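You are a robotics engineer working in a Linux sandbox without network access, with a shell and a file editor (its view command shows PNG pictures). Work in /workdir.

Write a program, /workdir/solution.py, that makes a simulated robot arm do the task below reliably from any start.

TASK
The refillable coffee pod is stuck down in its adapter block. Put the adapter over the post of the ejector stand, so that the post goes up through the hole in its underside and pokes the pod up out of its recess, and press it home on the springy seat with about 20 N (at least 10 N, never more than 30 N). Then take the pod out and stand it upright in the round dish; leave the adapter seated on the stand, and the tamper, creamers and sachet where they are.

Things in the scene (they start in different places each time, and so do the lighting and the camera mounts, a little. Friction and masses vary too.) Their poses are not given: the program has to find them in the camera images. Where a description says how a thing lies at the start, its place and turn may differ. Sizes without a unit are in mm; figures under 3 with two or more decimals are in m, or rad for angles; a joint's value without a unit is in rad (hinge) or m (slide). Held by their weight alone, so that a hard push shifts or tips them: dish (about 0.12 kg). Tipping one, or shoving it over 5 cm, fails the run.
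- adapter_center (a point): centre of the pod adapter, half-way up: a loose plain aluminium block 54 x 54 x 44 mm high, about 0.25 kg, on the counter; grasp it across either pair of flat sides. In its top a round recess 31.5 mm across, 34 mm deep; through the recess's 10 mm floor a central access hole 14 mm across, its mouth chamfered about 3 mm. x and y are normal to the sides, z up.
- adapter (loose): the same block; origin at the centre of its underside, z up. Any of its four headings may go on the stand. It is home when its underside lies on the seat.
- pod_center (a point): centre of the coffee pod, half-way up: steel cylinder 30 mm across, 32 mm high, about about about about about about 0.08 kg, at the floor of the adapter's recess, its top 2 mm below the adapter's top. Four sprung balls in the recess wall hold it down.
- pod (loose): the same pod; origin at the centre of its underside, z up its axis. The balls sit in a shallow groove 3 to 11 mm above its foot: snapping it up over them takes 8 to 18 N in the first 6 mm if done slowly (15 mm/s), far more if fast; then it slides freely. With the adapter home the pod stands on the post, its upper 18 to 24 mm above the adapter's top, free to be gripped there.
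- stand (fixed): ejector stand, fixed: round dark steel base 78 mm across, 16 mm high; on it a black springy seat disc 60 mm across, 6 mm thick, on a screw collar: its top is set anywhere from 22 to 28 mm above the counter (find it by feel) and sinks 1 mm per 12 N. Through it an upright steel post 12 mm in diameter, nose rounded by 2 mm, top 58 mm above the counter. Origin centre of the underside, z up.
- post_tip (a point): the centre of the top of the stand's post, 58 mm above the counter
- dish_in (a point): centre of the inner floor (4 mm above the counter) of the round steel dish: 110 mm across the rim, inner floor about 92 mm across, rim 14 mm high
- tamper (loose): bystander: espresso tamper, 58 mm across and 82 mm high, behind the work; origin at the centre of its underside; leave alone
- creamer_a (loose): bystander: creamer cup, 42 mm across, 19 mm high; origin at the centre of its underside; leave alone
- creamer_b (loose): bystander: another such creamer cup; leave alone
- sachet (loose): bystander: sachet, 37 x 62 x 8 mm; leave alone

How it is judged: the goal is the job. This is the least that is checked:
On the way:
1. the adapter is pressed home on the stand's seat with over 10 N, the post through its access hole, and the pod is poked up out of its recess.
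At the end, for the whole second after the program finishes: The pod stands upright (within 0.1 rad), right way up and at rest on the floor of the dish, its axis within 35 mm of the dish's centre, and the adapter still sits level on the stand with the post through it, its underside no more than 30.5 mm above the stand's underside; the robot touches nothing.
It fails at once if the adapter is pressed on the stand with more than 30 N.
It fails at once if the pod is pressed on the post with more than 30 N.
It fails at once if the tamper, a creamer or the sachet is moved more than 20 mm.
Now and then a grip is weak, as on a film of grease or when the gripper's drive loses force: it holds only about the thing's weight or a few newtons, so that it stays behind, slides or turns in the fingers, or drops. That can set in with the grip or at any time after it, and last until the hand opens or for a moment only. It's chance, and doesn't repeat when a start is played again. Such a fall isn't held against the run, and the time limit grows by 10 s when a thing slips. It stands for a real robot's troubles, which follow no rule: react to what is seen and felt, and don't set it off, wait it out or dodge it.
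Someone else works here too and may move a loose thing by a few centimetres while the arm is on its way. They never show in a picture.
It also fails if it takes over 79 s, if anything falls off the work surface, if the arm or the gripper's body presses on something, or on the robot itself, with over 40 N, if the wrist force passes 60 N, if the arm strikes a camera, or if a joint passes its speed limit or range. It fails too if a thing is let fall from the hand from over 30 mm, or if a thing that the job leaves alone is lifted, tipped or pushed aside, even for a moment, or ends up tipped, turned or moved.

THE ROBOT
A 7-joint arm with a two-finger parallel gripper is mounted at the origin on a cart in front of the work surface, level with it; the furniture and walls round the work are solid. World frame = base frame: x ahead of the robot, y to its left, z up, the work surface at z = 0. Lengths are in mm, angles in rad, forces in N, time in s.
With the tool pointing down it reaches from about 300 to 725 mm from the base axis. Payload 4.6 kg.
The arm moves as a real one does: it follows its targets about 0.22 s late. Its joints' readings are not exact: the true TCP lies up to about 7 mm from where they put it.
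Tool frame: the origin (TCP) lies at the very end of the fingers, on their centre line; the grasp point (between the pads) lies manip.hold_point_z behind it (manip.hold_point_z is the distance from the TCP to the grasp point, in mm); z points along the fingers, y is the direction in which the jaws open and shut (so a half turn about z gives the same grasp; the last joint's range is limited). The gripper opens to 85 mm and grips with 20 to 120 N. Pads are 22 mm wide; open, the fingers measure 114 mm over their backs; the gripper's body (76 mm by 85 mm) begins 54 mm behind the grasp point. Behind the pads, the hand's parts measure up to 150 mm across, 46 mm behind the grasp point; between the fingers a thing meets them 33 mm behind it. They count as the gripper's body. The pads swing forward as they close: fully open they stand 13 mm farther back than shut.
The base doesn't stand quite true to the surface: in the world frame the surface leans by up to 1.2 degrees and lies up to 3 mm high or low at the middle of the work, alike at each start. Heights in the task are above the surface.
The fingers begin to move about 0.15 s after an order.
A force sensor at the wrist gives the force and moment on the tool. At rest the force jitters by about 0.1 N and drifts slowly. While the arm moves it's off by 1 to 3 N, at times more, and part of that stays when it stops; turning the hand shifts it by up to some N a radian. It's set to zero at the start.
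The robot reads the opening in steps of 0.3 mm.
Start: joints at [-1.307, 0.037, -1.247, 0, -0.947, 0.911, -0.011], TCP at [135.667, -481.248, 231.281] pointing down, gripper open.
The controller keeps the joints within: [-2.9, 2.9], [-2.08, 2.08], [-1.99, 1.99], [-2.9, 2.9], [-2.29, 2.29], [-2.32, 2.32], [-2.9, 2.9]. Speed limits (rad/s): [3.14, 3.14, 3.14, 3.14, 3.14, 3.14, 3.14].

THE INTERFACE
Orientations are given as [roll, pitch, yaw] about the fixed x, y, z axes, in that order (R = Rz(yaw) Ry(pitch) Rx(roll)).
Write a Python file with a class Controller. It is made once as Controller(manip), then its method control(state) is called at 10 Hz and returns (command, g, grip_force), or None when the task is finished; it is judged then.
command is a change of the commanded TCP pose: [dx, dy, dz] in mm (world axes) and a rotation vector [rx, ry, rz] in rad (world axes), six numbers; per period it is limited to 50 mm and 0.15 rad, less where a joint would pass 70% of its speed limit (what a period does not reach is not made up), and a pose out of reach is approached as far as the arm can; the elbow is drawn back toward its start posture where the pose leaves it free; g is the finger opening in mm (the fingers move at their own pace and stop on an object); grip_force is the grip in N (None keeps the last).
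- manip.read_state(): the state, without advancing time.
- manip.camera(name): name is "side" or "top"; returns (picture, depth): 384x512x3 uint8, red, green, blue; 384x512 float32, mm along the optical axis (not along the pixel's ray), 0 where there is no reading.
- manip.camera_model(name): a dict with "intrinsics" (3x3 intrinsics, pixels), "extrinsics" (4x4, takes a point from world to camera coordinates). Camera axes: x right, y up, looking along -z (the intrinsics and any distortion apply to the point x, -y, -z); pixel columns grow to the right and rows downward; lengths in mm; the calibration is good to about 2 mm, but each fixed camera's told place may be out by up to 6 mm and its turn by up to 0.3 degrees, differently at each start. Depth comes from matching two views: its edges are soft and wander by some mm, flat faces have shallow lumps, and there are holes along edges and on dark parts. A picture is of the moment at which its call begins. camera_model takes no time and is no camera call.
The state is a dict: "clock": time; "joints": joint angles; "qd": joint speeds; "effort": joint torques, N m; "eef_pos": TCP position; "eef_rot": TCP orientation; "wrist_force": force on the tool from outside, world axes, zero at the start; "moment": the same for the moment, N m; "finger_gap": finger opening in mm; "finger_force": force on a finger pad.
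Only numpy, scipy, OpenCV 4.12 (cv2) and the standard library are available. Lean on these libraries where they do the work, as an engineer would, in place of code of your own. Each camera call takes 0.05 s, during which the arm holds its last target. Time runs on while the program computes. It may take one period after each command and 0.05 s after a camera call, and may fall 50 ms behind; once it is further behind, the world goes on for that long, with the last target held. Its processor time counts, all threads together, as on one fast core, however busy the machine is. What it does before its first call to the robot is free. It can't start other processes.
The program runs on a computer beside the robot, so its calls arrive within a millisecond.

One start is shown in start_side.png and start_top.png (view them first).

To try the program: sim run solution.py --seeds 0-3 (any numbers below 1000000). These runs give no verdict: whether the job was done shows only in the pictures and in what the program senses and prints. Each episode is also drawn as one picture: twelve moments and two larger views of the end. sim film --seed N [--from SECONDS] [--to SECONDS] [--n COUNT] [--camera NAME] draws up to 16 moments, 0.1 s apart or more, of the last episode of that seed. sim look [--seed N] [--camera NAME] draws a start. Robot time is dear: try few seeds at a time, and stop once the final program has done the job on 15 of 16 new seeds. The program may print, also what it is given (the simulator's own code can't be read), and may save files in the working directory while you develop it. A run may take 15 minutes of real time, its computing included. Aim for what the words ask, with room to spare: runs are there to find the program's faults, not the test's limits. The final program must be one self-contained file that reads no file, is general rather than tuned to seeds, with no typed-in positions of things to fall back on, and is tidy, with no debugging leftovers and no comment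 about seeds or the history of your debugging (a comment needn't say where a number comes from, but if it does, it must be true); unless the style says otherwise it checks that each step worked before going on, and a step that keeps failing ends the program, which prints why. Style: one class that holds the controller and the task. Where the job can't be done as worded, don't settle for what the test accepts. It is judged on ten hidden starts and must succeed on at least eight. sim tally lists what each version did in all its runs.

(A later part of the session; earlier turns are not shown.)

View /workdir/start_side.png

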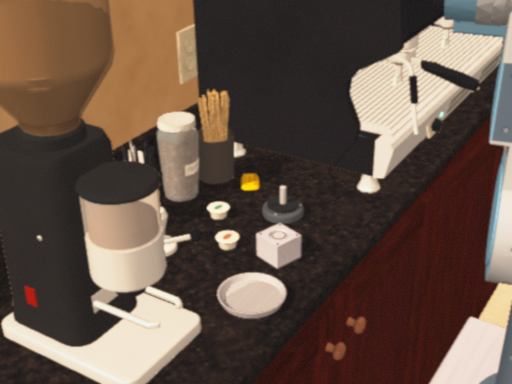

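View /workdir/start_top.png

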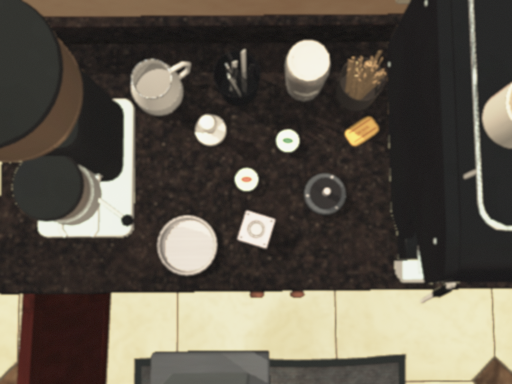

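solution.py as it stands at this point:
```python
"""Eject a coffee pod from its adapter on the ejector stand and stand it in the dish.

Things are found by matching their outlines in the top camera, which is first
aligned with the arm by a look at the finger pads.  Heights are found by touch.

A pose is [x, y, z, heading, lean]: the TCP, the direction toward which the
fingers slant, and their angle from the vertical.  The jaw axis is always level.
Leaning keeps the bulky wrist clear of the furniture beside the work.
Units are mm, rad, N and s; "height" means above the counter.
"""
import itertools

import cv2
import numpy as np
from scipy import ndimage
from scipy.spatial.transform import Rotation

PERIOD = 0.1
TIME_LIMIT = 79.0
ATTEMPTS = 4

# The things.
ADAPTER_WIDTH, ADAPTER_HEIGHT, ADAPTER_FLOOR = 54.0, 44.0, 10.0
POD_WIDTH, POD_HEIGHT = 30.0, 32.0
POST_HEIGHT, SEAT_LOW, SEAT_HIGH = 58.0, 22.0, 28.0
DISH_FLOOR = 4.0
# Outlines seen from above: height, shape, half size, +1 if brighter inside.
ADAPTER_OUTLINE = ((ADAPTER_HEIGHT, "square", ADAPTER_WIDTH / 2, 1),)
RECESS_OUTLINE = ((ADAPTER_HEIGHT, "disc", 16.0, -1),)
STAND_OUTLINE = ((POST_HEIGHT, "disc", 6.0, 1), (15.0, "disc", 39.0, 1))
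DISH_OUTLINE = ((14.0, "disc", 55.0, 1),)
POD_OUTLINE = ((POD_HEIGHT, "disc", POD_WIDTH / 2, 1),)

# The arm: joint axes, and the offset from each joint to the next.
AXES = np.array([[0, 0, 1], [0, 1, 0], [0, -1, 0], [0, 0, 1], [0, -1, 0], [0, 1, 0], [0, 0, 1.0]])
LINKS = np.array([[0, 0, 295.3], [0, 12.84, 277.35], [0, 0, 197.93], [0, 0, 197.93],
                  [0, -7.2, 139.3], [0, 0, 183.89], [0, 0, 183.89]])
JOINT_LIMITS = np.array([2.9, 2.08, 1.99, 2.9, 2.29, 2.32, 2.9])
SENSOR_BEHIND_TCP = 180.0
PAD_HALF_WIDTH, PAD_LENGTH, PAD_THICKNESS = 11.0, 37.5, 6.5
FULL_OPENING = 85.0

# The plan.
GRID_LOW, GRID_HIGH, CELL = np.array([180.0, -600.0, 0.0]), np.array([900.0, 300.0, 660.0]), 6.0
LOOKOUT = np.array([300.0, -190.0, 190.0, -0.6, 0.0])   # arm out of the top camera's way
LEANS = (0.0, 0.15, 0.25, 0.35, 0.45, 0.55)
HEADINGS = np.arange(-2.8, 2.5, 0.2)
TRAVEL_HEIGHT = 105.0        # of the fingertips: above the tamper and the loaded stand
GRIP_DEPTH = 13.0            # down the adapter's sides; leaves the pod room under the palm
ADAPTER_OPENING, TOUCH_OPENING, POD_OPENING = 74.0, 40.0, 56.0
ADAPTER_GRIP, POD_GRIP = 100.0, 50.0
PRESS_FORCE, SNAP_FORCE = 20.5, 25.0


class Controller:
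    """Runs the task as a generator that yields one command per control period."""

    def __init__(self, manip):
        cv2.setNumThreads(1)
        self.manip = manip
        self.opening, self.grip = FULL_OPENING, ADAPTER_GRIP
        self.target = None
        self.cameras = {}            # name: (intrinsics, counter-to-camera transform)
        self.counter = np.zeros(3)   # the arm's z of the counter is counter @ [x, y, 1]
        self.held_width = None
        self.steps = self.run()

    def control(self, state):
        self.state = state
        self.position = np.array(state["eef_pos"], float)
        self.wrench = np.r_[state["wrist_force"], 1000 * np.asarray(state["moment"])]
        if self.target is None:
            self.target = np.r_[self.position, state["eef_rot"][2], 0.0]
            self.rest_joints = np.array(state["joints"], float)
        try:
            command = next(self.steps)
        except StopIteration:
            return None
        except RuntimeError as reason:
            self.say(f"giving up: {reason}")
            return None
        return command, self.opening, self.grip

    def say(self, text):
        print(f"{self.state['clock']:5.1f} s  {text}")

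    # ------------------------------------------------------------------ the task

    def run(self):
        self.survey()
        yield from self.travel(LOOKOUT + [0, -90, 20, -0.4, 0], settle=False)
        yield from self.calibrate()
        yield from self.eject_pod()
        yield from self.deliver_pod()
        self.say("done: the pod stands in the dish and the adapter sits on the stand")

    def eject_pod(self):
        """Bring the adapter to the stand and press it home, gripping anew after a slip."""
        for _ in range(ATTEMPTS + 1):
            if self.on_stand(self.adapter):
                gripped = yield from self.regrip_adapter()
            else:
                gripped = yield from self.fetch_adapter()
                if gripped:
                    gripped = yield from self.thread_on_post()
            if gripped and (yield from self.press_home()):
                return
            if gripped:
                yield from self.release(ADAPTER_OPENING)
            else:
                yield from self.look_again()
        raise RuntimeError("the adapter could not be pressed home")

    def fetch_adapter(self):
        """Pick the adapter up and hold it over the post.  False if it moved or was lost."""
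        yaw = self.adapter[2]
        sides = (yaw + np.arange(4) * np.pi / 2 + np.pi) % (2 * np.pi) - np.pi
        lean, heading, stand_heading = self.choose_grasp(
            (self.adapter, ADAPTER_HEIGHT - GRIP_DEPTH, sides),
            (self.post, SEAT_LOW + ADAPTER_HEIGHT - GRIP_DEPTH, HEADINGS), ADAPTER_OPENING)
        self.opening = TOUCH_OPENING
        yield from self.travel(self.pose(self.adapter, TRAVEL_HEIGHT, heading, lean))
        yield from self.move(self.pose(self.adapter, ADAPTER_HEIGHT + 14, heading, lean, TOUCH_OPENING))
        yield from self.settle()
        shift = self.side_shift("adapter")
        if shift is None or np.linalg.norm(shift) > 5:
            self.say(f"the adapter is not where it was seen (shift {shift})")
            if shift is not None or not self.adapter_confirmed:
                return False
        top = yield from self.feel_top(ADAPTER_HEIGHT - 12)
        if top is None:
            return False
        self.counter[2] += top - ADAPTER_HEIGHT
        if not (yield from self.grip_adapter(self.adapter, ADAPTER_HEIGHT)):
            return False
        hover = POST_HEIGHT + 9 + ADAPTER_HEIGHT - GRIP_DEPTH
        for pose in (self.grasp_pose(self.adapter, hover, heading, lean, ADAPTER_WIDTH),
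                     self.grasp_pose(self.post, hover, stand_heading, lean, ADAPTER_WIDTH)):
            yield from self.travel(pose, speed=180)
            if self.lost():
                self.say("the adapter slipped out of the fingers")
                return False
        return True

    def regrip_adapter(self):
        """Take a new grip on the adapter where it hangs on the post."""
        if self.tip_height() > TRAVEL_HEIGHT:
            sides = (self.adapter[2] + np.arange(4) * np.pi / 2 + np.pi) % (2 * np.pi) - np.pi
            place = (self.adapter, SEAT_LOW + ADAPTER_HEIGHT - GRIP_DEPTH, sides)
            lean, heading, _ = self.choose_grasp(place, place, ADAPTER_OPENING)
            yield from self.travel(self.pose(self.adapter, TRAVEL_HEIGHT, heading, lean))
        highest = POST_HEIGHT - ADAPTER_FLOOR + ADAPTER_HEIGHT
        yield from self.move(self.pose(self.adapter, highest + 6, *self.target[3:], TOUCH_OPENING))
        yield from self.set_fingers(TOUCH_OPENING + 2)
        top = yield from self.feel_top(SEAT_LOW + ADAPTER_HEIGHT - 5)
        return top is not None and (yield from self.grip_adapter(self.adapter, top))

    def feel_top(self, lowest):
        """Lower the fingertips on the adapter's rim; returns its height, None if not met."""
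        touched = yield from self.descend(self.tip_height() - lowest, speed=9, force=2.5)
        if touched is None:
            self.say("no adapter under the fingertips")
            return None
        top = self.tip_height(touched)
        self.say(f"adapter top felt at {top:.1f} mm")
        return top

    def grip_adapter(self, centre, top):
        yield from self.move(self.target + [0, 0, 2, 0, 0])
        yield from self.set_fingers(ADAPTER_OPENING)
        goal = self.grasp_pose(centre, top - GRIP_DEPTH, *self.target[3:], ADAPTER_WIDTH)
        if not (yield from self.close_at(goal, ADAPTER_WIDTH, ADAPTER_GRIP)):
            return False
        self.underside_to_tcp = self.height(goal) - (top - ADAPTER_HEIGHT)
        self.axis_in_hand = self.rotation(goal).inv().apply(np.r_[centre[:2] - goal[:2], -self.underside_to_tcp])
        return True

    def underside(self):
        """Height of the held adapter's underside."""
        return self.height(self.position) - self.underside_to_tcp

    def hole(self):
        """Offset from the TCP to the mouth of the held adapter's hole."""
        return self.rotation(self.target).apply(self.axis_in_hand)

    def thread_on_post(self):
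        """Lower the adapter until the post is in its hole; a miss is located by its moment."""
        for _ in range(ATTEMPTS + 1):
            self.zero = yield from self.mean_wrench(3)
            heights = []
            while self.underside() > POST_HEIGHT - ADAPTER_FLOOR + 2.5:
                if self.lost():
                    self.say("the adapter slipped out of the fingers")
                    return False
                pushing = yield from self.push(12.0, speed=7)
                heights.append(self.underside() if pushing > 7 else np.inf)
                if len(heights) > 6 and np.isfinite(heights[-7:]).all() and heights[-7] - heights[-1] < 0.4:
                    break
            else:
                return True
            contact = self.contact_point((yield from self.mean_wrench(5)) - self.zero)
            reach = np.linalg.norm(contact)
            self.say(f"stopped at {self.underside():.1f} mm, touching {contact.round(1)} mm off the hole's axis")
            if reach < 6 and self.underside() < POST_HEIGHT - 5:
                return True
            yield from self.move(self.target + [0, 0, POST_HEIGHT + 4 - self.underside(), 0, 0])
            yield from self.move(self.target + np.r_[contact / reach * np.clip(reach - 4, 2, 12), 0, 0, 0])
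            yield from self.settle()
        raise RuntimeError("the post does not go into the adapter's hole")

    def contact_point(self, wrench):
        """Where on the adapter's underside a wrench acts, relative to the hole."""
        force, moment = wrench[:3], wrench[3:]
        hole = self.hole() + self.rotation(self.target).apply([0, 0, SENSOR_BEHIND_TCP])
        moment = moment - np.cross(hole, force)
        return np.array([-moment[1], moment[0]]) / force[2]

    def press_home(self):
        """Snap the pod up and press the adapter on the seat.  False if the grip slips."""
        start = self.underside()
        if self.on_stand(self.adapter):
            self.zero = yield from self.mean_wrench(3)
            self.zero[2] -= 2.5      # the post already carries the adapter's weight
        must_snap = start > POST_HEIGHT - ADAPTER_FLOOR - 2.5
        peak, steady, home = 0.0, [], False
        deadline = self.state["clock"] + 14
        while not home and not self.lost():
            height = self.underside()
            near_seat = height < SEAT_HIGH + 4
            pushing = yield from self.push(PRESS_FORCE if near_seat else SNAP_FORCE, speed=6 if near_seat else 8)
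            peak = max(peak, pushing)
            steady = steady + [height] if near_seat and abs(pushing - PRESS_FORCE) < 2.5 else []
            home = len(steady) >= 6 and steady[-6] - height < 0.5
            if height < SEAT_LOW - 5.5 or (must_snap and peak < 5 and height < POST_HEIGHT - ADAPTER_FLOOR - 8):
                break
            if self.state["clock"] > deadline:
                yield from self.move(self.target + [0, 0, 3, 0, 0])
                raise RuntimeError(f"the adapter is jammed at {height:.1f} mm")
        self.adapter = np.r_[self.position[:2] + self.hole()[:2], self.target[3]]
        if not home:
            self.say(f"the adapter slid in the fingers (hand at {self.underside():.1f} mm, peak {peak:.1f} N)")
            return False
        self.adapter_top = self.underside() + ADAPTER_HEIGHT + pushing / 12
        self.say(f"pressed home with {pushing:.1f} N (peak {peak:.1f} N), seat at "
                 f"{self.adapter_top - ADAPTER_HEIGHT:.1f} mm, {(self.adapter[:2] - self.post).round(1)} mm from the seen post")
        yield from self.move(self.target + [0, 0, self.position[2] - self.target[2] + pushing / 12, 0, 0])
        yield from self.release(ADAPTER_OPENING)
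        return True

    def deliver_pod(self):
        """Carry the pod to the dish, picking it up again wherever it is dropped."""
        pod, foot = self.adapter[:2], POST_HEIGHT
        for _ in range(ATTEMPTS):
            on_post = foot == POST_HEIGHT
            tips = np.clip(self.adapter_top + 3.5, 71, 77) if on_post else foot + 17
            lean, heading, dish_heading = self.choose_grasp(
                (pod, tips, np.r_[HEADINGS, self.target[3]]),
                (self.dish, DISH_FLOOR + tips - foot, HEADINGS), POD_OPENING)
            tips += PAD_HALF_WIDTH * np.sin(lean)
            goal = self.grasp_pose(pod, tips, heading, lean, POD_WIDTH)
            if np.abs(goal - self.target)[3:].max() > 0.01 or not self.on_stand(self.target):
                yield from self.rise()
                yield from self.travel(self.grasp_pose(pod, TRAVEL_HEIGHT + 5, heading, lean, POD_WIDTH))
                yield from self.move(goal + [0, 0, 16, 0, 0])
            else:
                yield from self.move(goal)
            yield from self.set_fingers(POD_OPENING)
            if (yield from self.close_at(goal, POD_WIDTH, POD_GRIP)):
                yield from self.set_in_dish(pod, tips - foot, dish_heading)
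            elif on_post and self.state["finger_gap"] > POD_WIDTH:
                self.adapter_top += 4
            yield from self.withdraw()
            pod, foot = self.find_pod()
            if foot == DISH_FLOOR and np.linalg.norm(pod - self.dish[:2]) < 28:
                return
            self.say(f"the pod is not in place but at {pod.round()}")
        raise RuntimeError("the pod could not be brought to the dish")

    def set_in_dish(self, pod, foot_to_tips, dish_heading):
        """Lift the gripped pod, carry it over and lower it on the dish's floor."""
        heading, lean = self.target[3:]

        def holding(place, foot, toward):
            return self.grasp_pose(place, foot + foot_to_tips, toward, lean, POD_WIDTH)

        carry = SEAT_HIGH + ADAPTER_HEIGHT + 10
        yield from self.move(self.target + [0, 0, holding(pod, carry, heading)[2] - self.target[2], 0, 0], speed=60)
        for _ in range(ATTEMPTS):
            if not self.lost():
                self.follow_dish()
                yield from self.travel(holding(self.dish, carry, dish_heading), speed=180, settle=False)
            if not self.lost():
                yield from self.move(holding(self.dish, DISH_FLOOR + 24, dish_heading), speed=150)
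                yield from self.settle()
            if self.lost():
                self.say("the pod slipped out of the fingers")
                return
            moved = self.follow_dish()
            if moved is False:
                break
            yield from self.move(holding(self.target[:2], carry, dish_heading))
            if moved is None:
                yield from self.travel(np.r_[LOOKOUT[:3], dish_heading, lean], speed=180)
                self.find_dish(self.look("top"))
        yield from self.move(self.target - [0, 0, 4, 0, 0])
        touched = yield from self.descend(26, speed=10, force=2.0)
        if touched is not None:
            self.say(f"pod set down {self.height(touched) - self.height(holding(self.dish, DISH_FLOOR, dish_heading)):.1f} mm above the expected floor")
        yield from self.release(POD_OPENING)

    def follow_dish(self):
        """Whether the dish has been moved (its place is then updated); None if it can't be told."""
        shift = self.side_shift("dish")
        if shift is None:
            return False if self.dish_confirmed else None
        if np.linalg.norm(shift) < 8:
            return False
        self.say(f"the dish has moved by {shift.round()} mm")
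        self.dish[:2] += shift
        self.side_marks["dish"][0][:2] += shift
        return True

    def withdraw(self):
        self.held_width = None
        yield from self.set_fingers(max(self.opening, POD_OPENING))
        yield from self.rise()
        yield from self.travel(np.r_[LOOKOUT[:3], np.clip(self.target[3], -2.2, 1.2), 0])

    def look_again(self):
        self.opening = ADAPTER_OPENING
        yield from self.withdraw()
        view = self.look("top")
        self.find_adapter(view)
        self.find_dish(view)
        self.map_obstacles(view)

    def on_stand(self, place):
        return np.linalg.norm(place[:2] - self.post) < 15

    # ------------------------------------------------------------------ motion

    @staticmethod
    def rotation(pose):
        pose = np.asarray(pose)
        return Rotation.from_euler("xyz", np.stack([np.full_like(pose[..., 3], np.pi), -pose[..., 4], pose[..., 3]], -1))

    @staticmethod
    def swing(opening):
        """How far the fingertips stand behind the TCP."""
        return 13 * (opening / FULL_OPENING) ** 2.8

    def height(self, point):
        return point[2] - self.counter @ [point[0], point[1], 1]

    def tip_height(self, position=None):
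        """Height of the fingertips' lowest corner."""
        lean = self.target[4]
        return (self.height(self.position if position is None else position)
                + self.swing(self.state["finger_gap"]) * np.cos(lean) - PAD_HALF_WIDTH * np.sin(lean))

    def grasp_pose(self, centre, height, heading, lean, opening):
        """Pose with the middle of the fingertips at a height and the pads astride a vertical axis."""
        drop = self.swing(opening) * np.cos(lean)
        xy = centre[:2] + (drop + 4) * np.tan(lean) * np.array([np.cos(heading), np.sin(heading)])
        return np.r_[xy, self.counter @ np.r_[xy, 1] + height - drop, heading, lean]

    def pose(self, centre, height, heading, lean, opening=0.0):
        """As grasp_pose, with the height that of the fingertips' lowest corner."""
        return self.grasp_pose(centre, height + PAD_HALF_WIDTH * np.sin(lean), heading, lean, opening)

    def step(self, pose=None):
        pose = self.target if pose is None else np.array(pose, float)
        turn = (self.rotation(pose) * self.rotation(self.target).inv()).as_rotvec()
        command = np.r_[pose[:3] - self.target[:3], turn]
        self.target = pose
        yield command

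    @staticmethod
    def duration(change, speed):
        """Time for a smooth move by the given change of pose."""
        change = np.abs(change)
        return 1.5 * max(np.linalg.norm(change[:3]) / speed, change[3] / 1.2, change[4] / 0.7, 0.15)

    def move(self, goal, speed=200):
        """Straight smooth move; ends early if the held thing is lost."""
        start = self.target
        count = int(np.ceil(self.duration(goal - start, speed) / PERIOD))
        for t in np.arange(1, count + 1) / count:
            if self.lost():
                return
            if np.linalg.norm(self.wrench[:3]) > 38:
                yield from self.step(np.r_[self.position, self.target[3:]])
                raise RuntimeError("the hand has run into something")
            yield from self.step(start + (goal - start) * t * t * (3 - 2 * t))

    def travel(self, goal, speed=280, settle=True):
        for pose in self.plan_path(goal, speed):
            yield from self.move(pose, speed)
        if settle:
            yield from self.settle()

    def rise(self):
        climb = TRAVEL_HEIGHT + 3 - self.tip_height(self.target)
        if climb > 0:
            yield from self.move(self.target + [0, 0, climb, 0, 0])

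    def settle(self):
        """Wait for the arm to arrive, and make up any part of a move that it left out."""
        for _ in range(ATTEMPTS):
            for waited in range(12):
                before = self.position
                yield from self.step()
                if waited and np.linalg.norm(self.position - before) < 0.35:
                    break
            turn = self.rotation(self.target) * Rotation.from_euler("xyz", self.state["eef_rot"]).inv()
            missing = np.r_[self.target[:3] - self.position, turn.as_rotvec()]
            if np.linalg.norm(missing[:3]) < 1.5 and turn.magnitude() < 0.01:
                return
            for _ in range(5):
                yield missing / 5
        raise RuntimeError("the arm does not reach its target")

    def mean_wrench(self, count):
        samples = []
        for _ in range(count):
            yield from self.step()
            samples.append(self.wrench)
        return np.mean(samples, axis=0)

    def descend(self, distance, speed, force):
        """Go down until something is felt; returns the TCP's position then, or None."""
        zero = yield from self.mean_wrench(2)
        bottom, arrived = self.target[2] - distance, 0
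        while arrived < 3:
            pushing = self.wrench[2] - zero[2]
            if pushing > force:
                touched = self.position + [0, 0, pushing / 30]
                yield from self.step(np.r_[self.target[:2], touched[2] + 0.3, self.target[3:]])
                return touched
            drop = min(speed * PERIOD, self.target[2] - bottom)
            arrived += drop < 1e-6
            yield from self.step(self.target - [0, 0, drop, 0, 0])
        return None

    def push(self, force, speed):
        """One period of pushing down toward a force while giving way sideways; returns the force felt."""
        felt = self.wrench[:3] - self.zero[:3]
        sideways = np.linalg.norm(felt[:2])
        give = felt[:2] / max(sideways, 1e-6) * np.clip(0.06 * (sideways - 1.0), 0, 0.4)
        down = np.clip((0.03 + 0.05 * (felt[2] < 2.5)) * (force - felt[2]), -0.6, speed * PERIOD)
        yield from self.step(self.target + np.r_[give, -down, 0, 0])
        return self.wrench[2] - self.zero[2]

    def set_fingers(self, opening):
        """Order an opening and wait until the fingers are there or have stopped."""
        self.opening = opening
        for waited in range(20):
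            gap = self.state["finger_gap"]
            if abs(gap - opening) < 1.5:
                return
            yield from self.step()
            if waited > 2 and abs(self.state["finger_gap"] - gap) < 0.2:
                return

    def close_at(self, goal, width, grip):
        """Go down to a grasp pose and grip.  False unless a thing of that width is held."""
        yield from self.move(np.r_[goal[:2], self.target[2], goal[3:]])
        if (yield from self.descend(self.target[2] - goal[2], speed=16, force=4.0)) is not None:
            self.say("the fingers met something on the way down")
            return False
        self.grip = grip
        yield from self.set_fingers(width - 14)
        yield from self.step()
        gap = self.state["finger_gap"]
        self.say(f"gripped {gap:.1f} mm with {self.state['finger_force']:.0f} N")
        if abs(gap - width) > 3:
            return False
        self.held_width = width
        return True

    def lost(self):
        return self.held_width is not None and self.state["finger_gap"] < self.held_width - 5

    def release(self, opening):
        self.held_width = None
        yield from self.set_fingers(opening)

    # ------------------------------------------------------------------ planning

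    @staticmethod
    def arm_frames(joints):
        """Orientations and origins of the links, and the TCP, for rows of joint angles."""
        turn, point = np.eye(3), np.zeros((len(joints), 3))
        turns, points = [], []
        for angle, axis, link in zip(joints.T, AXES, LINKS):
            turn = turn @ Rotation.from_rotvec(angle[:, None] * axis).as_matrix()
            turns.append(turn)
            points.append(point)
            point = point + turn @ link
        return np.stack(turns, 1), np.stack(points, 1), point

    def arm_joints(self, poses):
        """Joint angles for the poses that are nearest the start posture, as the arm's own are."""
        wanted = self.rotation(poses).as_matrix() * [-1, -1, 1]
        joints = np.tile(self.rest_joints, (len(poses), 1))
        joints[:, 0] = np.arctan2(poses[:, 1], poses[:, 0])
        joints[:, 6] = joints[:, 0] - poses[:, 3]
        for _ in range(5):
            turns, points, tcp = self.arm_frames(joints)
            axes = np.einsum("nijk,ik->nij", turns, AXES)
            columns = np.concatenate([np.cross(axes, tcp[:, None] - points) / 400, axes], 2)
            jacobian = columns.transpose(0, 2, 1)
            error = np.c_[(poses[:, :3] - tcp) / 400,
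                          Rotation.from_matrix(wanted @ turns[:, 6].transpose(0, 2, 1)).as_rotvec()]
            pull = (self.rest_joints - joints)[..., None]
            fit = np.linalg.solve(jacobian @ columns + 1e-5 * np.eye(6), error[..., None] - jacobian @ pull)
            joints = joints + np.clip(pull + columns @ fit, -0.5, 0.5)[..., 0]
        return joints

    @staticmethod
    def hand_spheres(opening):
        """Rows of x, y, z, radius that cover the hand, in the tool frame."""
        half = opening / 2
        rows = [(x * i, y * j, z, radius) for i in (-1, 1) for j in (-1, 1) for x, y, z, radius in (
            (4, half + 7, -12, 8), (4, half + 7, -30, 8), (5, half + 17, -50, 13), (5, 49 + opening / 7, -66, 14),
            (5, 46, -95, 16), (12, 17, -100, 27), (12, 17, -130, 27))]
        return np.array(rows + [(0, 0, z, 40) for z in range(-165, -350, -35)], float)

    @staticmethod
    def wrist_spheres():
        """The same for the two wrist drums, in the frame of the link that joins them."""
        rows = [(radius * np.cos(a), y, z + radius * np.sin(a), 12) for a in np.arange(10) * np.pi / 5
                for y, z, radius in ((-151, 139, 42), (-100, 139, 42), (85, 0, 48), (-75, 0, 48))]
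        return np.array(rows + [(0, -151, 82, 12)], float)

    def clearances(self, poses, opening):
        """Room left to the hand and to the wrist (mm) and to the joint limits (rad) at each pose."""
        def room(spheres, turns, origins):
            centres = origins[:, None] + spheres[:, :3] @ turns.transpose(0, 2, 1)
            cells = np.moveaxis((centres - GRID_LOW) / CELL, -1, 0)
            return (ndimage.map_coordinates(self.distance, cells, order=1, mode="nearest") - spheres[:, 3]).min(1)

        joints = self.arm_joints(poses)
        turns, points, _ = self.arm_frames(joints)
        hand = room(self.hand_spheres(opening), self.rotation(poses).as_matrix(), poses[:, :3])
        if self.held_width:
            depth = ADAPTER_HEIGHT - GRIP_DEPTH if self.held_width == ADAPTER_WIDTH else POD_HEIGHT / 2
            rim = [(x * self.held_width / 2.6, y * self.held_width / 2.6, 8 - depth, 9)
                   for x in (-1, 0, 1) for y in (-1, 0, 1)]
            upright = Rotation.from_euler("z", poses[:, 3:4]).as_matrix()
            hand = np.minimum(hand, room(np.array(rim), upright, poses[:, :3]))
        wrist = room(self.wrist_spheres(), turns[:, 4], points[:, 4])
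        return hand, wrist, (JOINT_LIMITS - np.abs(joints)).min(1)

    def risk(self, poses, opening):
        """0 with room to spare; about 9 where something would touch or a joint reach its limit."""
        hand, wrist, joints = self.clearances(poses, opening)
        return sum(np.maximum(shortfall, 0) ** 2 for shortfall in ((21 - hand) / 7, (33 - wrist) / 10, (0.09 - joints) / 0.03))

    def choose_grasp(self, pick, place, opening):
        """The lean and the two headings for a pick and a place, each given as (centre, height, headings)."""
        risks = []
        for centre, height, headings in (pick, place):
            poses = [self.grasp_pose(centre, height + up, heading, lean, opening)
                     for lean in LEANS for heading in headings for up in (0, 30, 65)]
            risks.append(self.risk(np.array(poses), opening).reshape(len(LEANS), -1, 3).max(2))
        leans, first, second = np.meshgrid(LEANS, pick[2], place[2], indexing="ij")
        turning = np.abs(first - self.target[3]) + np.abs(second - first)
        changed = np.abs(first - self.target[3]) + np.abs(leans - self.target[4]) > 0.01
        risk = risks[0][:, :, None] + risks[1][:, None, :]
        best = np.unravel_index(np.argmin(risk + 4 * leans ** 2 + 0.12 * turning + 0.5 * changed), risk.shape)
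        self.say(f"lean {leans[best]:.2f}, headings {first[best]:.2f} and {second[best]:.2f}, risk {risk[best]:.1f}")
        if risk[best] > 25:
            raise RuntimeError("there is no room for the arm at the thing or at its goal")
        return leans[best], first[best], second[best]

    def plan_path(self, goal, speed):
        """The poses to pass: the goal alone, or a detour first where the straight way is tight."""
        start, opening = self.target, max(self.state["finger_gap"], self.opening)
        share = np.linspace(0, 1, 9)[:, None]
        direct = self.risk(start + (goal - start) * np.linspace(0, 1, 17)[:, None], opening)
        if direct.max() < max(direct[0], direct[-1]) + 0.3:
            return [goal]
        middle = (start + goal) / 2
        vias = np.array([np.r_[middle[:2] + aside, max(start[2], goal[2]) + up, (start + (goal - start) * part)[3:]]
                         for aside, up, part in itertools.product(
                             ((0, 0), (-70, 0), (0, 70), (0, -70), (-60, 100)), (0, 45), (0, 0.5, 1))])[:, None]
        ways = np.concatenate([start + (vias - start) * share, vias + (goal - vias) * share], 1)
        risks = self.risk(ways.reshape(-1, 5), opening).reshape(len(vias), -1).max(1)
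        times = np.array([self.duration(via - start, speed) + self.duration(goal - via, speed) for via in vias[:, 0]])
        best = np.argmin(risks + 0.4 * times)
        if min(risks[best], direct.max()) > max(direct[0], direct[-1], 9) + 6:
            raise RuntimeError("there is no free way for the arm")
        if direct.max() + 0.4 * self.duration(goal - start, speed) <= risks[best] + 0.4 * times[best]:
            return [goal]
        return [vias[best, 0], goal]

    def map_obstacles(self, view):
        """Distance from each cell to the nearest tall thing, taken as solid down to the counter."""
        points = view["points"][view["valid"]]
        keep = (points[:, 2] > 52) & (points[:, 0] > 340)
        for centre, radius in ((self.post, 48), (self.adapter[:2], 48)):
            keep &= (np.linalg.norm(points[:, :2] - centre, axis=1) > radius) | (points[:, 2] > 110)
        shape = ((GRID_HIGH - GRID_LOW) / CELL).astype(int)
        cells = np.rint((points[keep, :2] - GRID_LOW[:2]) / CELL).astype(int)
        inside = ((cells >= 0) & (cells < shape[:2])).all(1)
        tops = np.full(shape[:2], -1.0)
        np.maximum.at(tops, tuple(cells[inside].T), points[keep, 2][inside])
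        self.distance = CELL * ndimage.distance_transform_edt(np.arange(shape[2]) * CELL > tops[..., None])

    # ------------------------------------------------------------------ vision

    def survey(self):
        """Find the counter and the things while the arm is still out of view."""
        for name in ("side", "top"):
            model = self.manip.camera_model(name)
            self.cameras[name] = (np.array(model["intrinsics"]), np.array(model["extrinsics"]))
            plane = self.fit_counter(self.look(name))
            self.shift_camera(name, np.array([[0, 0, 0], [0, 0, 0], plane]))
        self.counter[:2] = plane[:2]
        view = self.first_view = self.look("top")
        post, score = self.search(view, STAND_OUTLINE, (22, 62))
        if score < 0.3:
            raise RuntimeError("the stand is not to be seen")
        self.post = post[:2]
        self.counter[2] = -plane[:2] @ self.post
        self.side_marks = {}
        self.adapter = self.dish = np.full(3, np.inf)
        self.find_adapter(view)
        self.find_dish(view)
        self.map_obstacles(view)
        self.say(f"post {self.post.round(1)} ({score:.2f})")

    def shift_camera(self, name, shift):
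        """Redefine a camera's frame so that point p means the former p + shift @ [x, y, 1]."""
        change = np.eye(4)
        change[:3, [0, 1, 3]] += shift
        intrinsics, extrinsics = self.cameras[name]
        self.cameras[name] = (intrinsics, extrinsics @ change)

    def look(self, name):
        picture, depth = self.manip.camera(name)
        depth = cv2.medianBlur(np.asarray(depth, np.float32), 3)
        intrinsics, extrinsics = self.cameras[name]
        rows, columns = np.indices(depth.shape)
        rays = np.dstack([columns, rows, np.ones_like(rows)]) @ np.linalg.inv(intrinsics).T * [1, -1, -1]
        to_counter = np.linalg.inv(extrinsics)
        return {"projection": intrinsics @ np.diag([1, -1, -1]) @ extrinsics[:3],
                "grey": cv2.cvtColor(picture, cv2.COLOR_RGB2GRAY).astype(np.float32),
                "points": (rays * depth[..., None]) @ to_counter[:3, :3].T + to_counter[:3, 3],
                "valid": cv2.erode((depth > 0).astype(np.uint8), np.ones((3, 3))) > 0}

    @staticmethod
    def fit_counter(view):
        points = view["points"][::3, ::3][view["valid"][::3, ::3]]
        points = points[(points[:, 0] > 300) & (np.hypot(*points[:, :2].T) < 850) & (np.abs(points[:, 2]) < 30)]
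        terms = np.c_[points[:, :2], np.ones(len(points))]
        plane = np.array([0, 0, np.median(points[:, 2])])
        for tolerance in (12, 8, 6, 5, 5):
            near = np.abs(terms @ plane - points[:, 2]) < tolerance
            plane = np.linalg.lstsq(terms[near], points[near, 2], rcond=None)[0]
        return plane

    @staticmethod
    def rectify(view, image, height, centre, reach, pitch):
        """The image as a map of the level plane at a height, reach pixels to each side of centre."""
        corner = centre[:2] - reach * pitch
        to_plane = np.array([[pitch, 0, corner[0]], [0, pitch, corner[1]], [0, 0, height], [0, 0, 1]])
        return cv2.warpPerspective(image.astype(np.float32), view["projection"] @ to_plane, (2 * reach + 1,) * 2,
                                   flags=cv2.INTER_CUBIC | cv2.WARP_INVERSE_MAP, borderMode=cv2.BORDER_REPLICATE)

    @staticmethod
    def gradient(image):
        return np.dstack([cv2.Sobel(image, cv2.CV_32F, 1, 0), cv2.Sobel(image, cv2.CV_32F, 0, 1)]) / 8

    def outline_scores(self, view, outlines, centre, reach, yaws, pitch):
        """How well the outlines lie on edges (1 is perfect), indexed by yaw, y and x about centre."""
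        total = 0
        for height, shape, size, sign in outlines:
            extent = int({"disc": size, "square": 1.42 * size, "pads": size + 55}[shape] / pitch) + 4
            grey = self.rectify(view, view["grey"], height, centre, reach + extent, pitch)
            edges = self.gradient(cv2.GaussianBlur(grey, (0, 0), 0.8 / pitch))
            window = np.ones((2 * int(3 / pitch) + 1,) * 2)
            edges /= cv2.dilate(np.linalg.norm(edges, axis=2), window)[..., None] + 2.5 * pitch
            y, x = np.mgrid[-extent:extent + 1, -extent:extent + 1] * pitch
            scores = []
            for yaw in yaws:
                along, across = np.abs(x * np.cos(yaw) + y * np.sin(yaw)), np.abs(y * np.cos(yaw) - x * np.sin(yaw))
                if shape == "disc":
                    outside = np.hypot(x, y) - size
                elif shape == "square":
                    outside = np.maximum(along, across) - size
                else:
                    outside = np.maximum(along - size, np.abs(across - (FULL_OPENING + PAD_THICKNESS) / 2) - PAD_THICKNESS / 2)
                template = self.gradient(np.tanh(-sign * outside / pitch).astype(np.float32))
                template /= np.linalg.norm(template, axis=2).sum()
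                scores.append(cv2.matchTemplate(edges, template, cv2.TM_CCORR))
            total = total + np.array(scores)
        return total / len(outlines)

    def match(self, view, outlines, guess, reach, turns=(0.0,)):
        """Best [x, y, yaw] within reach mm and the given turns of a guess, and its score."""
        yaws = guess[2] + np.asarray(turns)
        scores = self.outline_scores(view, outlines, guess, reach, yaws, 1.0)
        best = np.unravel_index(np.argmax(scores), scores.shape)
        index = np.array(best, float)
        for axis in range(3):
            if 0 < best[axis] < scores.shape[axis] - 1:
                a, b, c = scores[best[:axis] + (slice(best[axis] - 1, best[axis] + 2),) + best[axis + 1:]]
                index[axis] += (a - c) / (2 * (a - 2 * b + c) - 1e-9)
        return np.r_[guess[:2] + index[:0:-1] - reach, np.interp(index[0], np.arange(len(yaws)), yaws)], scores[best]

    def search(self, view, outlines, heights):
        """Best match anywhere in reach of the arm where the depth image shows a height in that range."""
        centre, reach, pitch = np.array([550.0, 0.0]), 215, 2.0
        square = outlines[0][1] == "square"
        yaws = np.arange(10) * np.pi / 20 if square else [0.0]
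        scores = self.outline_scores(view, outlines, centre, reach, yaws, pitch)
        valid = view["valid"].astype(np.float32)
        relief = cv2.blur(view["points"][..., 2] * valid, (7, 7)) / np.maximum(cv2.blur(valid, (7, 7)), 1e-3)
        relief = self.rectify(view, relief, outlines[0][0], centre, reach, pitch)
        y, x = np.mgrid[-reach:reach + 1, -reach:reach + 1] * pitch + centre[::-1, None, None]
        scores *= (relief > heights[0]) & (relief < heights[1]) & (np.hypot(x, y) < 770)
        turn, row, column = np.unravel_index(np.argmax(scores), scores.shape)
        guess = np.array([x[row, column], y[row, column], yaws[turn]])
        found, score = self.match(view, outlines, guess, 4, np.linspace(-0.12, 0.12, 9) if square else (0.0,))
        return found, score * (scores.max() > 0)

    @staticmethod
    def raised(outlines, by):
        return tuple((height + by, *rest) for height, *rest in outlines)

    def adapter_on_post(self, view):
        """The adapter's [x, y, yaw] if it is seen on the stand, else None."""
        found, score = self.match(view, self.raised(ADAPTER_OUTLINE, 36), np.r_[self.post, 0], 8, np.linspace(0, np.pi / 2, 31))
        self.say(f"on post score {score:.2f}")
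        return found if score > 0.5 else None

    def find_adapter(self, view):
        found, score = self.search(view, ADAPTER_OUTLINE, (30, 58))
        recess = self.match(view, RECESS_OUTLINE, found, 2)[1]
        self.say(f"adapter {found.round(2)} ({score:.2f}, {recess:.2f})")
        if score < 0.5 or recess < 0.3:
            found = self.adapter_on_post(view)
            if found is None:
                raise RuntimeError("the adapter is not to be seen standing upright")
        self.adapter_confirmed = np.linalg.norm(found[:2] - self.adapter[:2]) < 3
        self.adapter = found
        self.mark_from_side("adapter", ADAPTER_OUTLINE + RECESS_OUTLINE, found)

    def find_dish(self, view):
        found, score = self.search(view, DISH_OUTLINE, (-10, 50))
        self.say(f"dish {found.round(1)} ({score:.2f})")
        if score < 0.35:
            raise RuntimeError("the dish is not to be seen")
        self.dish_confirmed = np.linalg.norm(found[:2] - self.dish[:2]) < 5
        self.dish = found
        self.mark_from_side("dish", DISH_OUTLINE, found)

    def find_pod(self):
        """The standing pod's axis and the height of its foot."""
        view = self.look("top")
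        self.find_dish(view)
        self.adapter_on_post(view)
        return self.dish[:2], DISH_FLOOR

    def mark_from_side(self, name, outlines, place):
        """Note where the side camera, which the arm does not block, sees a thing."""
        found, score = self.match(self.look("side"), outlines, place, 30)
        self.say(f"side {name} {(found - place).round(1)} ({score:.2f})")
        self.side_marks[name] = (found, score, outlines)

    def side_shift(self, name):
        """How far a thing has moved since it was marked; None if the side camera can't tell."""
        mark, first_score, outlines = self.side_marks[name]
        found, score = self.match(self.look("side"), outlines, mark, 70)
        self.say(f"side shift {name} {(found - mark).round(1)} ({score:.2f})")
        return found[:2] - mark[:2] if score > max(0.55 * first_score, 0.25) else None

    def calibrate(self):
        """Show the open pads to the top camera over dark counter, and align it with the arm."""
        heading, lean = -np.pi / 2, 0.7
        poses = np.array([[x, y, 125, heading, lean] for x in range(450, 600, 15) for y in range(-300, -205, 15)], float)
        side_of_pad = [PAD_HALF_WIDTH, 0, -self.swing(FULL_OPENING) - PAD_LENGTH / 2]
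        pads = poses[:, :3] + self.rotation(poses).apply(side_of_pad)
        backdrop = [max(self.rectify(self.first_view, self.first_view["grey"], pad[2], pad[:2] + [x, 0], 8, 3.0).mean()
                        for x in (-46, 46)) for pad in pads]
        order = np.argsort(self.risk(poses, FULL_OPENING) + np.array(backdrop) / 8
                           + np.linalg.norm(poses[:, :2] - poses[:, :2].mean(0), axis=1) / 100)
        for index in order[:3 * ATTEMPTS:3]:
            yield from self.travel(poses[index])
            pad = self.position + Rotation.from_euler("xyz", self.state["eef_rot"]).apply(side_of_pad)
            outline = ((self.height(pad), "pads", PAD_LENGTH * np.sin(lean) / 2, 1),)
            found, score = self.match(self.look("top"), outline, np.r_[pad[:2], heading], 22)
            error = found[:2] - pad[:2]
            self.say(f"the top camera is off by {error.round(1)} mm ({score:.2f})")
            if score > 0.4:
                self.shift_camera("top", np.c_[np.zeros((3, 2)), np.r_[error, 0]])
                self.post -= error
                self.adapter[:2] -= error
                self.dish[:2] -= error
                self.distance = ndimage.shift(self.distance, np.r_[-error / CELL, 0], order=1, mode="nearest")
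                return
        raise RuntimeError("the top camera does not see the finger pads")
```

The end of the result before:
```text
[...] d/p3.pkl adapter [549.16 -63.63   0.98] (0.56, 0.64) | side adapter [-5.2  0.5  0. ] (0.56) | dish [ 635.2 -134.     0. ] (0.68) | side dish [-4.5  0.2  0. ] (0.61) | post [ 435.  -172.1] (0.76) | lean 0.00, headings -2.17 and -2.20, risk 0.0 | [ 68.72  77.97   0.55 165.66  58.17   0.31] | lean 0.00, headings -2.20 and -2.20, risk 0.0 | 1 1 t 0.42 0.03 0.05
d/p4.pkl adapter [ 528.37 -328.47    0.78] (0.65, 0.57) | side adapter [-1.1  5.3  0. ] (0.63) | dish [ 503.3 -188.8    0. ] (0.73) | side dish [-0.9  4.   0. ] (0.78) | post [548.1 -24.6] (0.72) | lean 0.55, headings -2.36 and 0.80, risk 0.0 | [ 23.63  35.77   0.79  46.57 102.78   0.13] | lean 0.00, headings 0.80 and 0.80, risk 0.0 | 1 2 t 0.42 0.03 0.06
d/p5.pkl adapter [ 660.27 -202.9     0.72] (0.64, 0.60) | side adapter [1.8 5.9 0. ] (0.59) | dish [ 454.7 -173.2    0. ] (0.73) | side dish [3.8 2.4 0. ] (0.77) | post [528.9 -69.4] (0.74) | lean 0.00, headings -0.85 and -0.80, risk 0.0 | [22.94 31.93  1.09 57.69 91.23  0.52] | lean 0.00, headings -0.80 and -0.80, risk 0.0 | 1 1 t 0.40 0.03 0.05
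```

```bash
cd /workdir; cat > off2.py <<'E'
exec(open('off.py').read().split('for f in')[0])
for f,l,h,g in(('d/p1317379.pkl',.35,1.4,-1.),('d/p1336135.pkl',.55,-2.17,1.4)):
    o=pickle.load(open(f,'rb'));c=S.Controller(M(o));st=o['st'];c.say=lambda s:0
    c.state=st;c.position=st['eef_pos'];c.target=np.r_[c.position,st['eef_rot'][2],0];c.rest_joints=st['joints'];c.survey()
    a=np.array([520,-250,125,-1.57,.7]);b=c.pose(c.adapter,105,h,l);t=np.linspace(0,1,9)[:,None]
    print(np.array(c.clearances(a+(b-a)*t,74)))
    a=c.grasp_pose(c.adapter,98,h,l,54);b=c.grasp_pose(c.post,98,g,l,54);c.held_width=54
    print(np.array(c.clearances(a+(b-a)*t,54)))
    for x in(500,560,620):
      for y in (-220,-150,-80):
        a=np.array([x,y,130,h,l]);b=np.array([x,y,130,g,l]);print(x,y,np.array(c.clearances(a+(b-a)*t,54)).min(1))
E
python3 off2.py
```

```text
[[ 91.84 129.49 119.35 115.24 115.67 102.1   89.25  74.95  64.63]
 [ 80.28 167.05 207.65 171.05 151.1  130.16  98.13  81.71  97.96]
 [  0.38   0.06  -0.13  -0.14  -0.09   0.01   0.15   0.31   0.45]]
[[ 37.    68.1   78.81  80.59  84.26  99.59 105.26  82.6   54.63]
 [ 99.33  81.05  70.32  67.24  64.    60.95  59.27  50.31  39.82]
 [  0.43   0.36   0.29   0.25   0.23   0.24   0.28   0.36   0.49]]
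500 -220 [ 16.62 -12.     0.2 ]
500 -150 [ 85.78 -12.     0.14]
500 -80 [70.61 34.36  0.1 ]
560 -220 [ 16.65 -12.     0.35]
560 -150 [ 66.6  -12.     0.29]
560 -80 [41.07 32.27  0.25]
620 -220 [ 17.54 -12.     0.52]
620 -150 [ 39.39 -12.     0.46]
620 -80 [20.   32.57  0.42]
[[105.15 114.66  98.65  82.77  67.36  52.69  38.42  23.62   7.61]
 [ 87.1   72.85  64.46  60.25  59.96  65.65  78.1   65.72  41.32]
 [  0.38   0.45   0.51   0.57   0.63   0.69   0.75   0.81   0.87]]
[[ -5.58  44.54  88.68 129.08 156.85 140.51 115.04  80.43  39.77]
 [ 35.7  110.87 151.37 160.94 173.25 196.81 172.62 123.02  67.02]
 [  0.85   0.42   0.06  -0.17  -0.23  -0.23  -0.14   0.05   0.28]]
500 -220 [-40.   -12.    -0.06]
500 -150 [ 24.87 -12.    -0.12]
500 -80 [-19.06 -12.    -0.16]
560 -220 [-40.   -12.     0.08]
560 -150 [ 23.5  -12.     0.01]
560 -80 [-33.82 -12.    -0.02]
620 -220 [-40.   -12.     0.23]
620 -150 [ 12.36 -12.     0.17]
620 -80 [-40.   -12.     0.14]
```

```bash
cd /workdir; python3 - <<'E'
s=open('solution.py').read()
a=s.index("        vias = np.array([np.r_[middle");b=s.index("        ways = np.concatenate")
s=s[:a]+'''        detours = itertools.product(((0, 0), (-70, 0), (70, 0), (0, 70), (0, -70), (-60, 100), (70, 60)),
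                                    ((0, middle[4]), (45, middle[4]), (45, middle[4] / 3)), (0, 0.5, 1))
        vias = np.array([np.r_[middle[:2] + aside, max(start[2], goal[2]) + up, start[3] + (goal - start)[3] * turned, lean]
                         for aside, (up, lean), turned in detours])[:, None]
'''+s[b:]
a=s.index("        for pose in (self.grasp_pose(self.adapter, hover");b=s.index("    def regrip_adapter")
s=s[:a]+'''        yield from self.move(self.grasp_pose(self.adapter, hover, heading, lean, ADAPTER_WIDTH), speed=120)
        if not self.lost():
            yield from self.travel(self.grasp_pose(self.post, hover, stand_heading, lean, ADAPTER_WIDTH), speed=200)
        if self.lost():
            self.say("the adapter slipped out of the fingers")
        return not self.lost()

'''+s[b:]
open('solution.py','w').write(s)
E
cat > off3.py <<'E'
exec(open('off.py').read().split('for f in')[0])
rng=np.random.default_rng(0);bad=0
for f in sorted(glob.glob('d/p*.pkl')):
    o=pickle.load(open(f,'rb'));c=S.Controller(M(o));st=o['st'];c.say=lambda s:0
    c.state=st;c.position=st['eef_pos'];c.target=np.r_[c.position,st['eef_rot'][2],0];c.rest_joints=st['joints'];c.survey()
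    def path(goal):
        w=[c.target]+c.plan_path(goal,250);P=np.vstack([a+(b-a)*np.linspace(0,1,30)[:,None] for a,b in zip(w,w[1:])]);c.target=goal
        return np.array(c.clearances(P,c.opening)).min(1)
    A=c.adapter.copy()
    for k in range(4):
      c.adapter=A+np.r_[rng.uniform(-20,20,2)*(k>0),k*.39];c.held_width=None
      try:
        c.opening=85;c.target=S.LOOKOUT+[0,-90,20,-.4,0];r=[path(np.array([520,-250,125,-1.57,.7]))]
        sides=(c.adapter[2]+np.arange(4)*np.pi/2+np.pi)%(2*np.pi)-np.pi
        l,h,g=c.choose_grasp((c.adapter,31,sides),(c.post,53,S.HEADINGS),74);c.opening=40;c.state['finger_gap']=40
        r.append(path(c.pose(c.adapter,105,h,l)))
        c.target=c.grasp_pose(c.adapter,98,h,l,54);c.held_width=54;c.opening=54
        r.append(path(c.grasp_pose(c.post,98,g,l,54)));c.held_width=None
        c.target=c.grasp_pose(c.post,53,g,l,54)
        l2,h2,g2=c.choose_grasp((c.post,75,np.r_[S.HEADINGS,g]),(c.dish,21,S.HEADINGS),56)
        c.target=c.pose(c.post,108,g,l);r.append(path(c.grasp_pose(c.post,110,h2,l2,30)));c.held_width=30
        r.append(path(c.grasp_pose(c.dish,102,g2,l2,30)));c.held_width=None
        r.append(path(np.r_[S.LOOKOUT[:3],np.clip(g2,-2.2,1.2),0]))
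        r=np.array(r)
        if (r.min(0)<[10,22,.03]).any(): print(f,k,c.adapter,c.post,l,round(h,1),round(g,1),r.min(0),r.argmin(0))
      except RuntimeError as e: print(f,k,c.adapter,len(r),e)
E
OMP_NUM_THREADS=1 python3 off3.py
```

```text
d/p1312692.pkl 0 [ 465.88 -354.41    0.48] [630.04  -9.59] 0.45 -1.1 0.4 [-3.07 45.24  0.13] [2 2 2]
d/p1312692.pkl 1 [ 469.66 -360.89    0.87] [630.04  -9.59] 0.55 -2.3 0.2 [-6.49 22.34  0.05] [2 2 2]
d/p1312692.pkl 3 [ 454.97 -349.48    1.65] [630.04  -9.59] 0.45 -1.5 0.4 [ 7.45 46.83  0.15] [2 2 2]
d/p1336135.pkl 0 [ 489.96 -348.12    0.97] [447.33   3.54] 0.55 -2.2 1.4 [-5.59 35.4   0.07] [2 2 2]
d/p1336135.pkl 3 [ 494.54 -366.98    2.14] [447.33   3.54] 0.55 -1.0 1.4 [-9.   36.87  0.1 ] [2 2 2]
d/p1341480.pkl 1 [ 689.23 -241.69    0.73] [ 617.42 -142.61] 0.25 -0.8 -0.8 [ 3.14 53.9   0.2 ] [2 2 0]
d/p1341480.pkl 3 [ 684.8  -250.65    1.51] [ 617.42 -142.61] 0.55 -0.1 0.0 [11.93 -3.59  0.14] [2 1 1]
d/p1344907.pkl 0 [ 429.36 -351.05    0.65] [659.41 -60.78] 0.25 -0.9 -0.4 [ 5.32 41.78  0.18] [2 2 1]
d/p1344907.pkl 2 [ 440.39 -358.69    1.43] [659.41 -60.78] 0.45 -1.7 -0.6 [ 1.35 42.86  0.2 ] [2 2 0]
d/p5.pkl 3 [ 678.77 -220.01    1.89] [528.9  -69.37] 0.35 -1.2 -1.2 [ 5.08 37.11  0.2 ] [2 2 0]
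```

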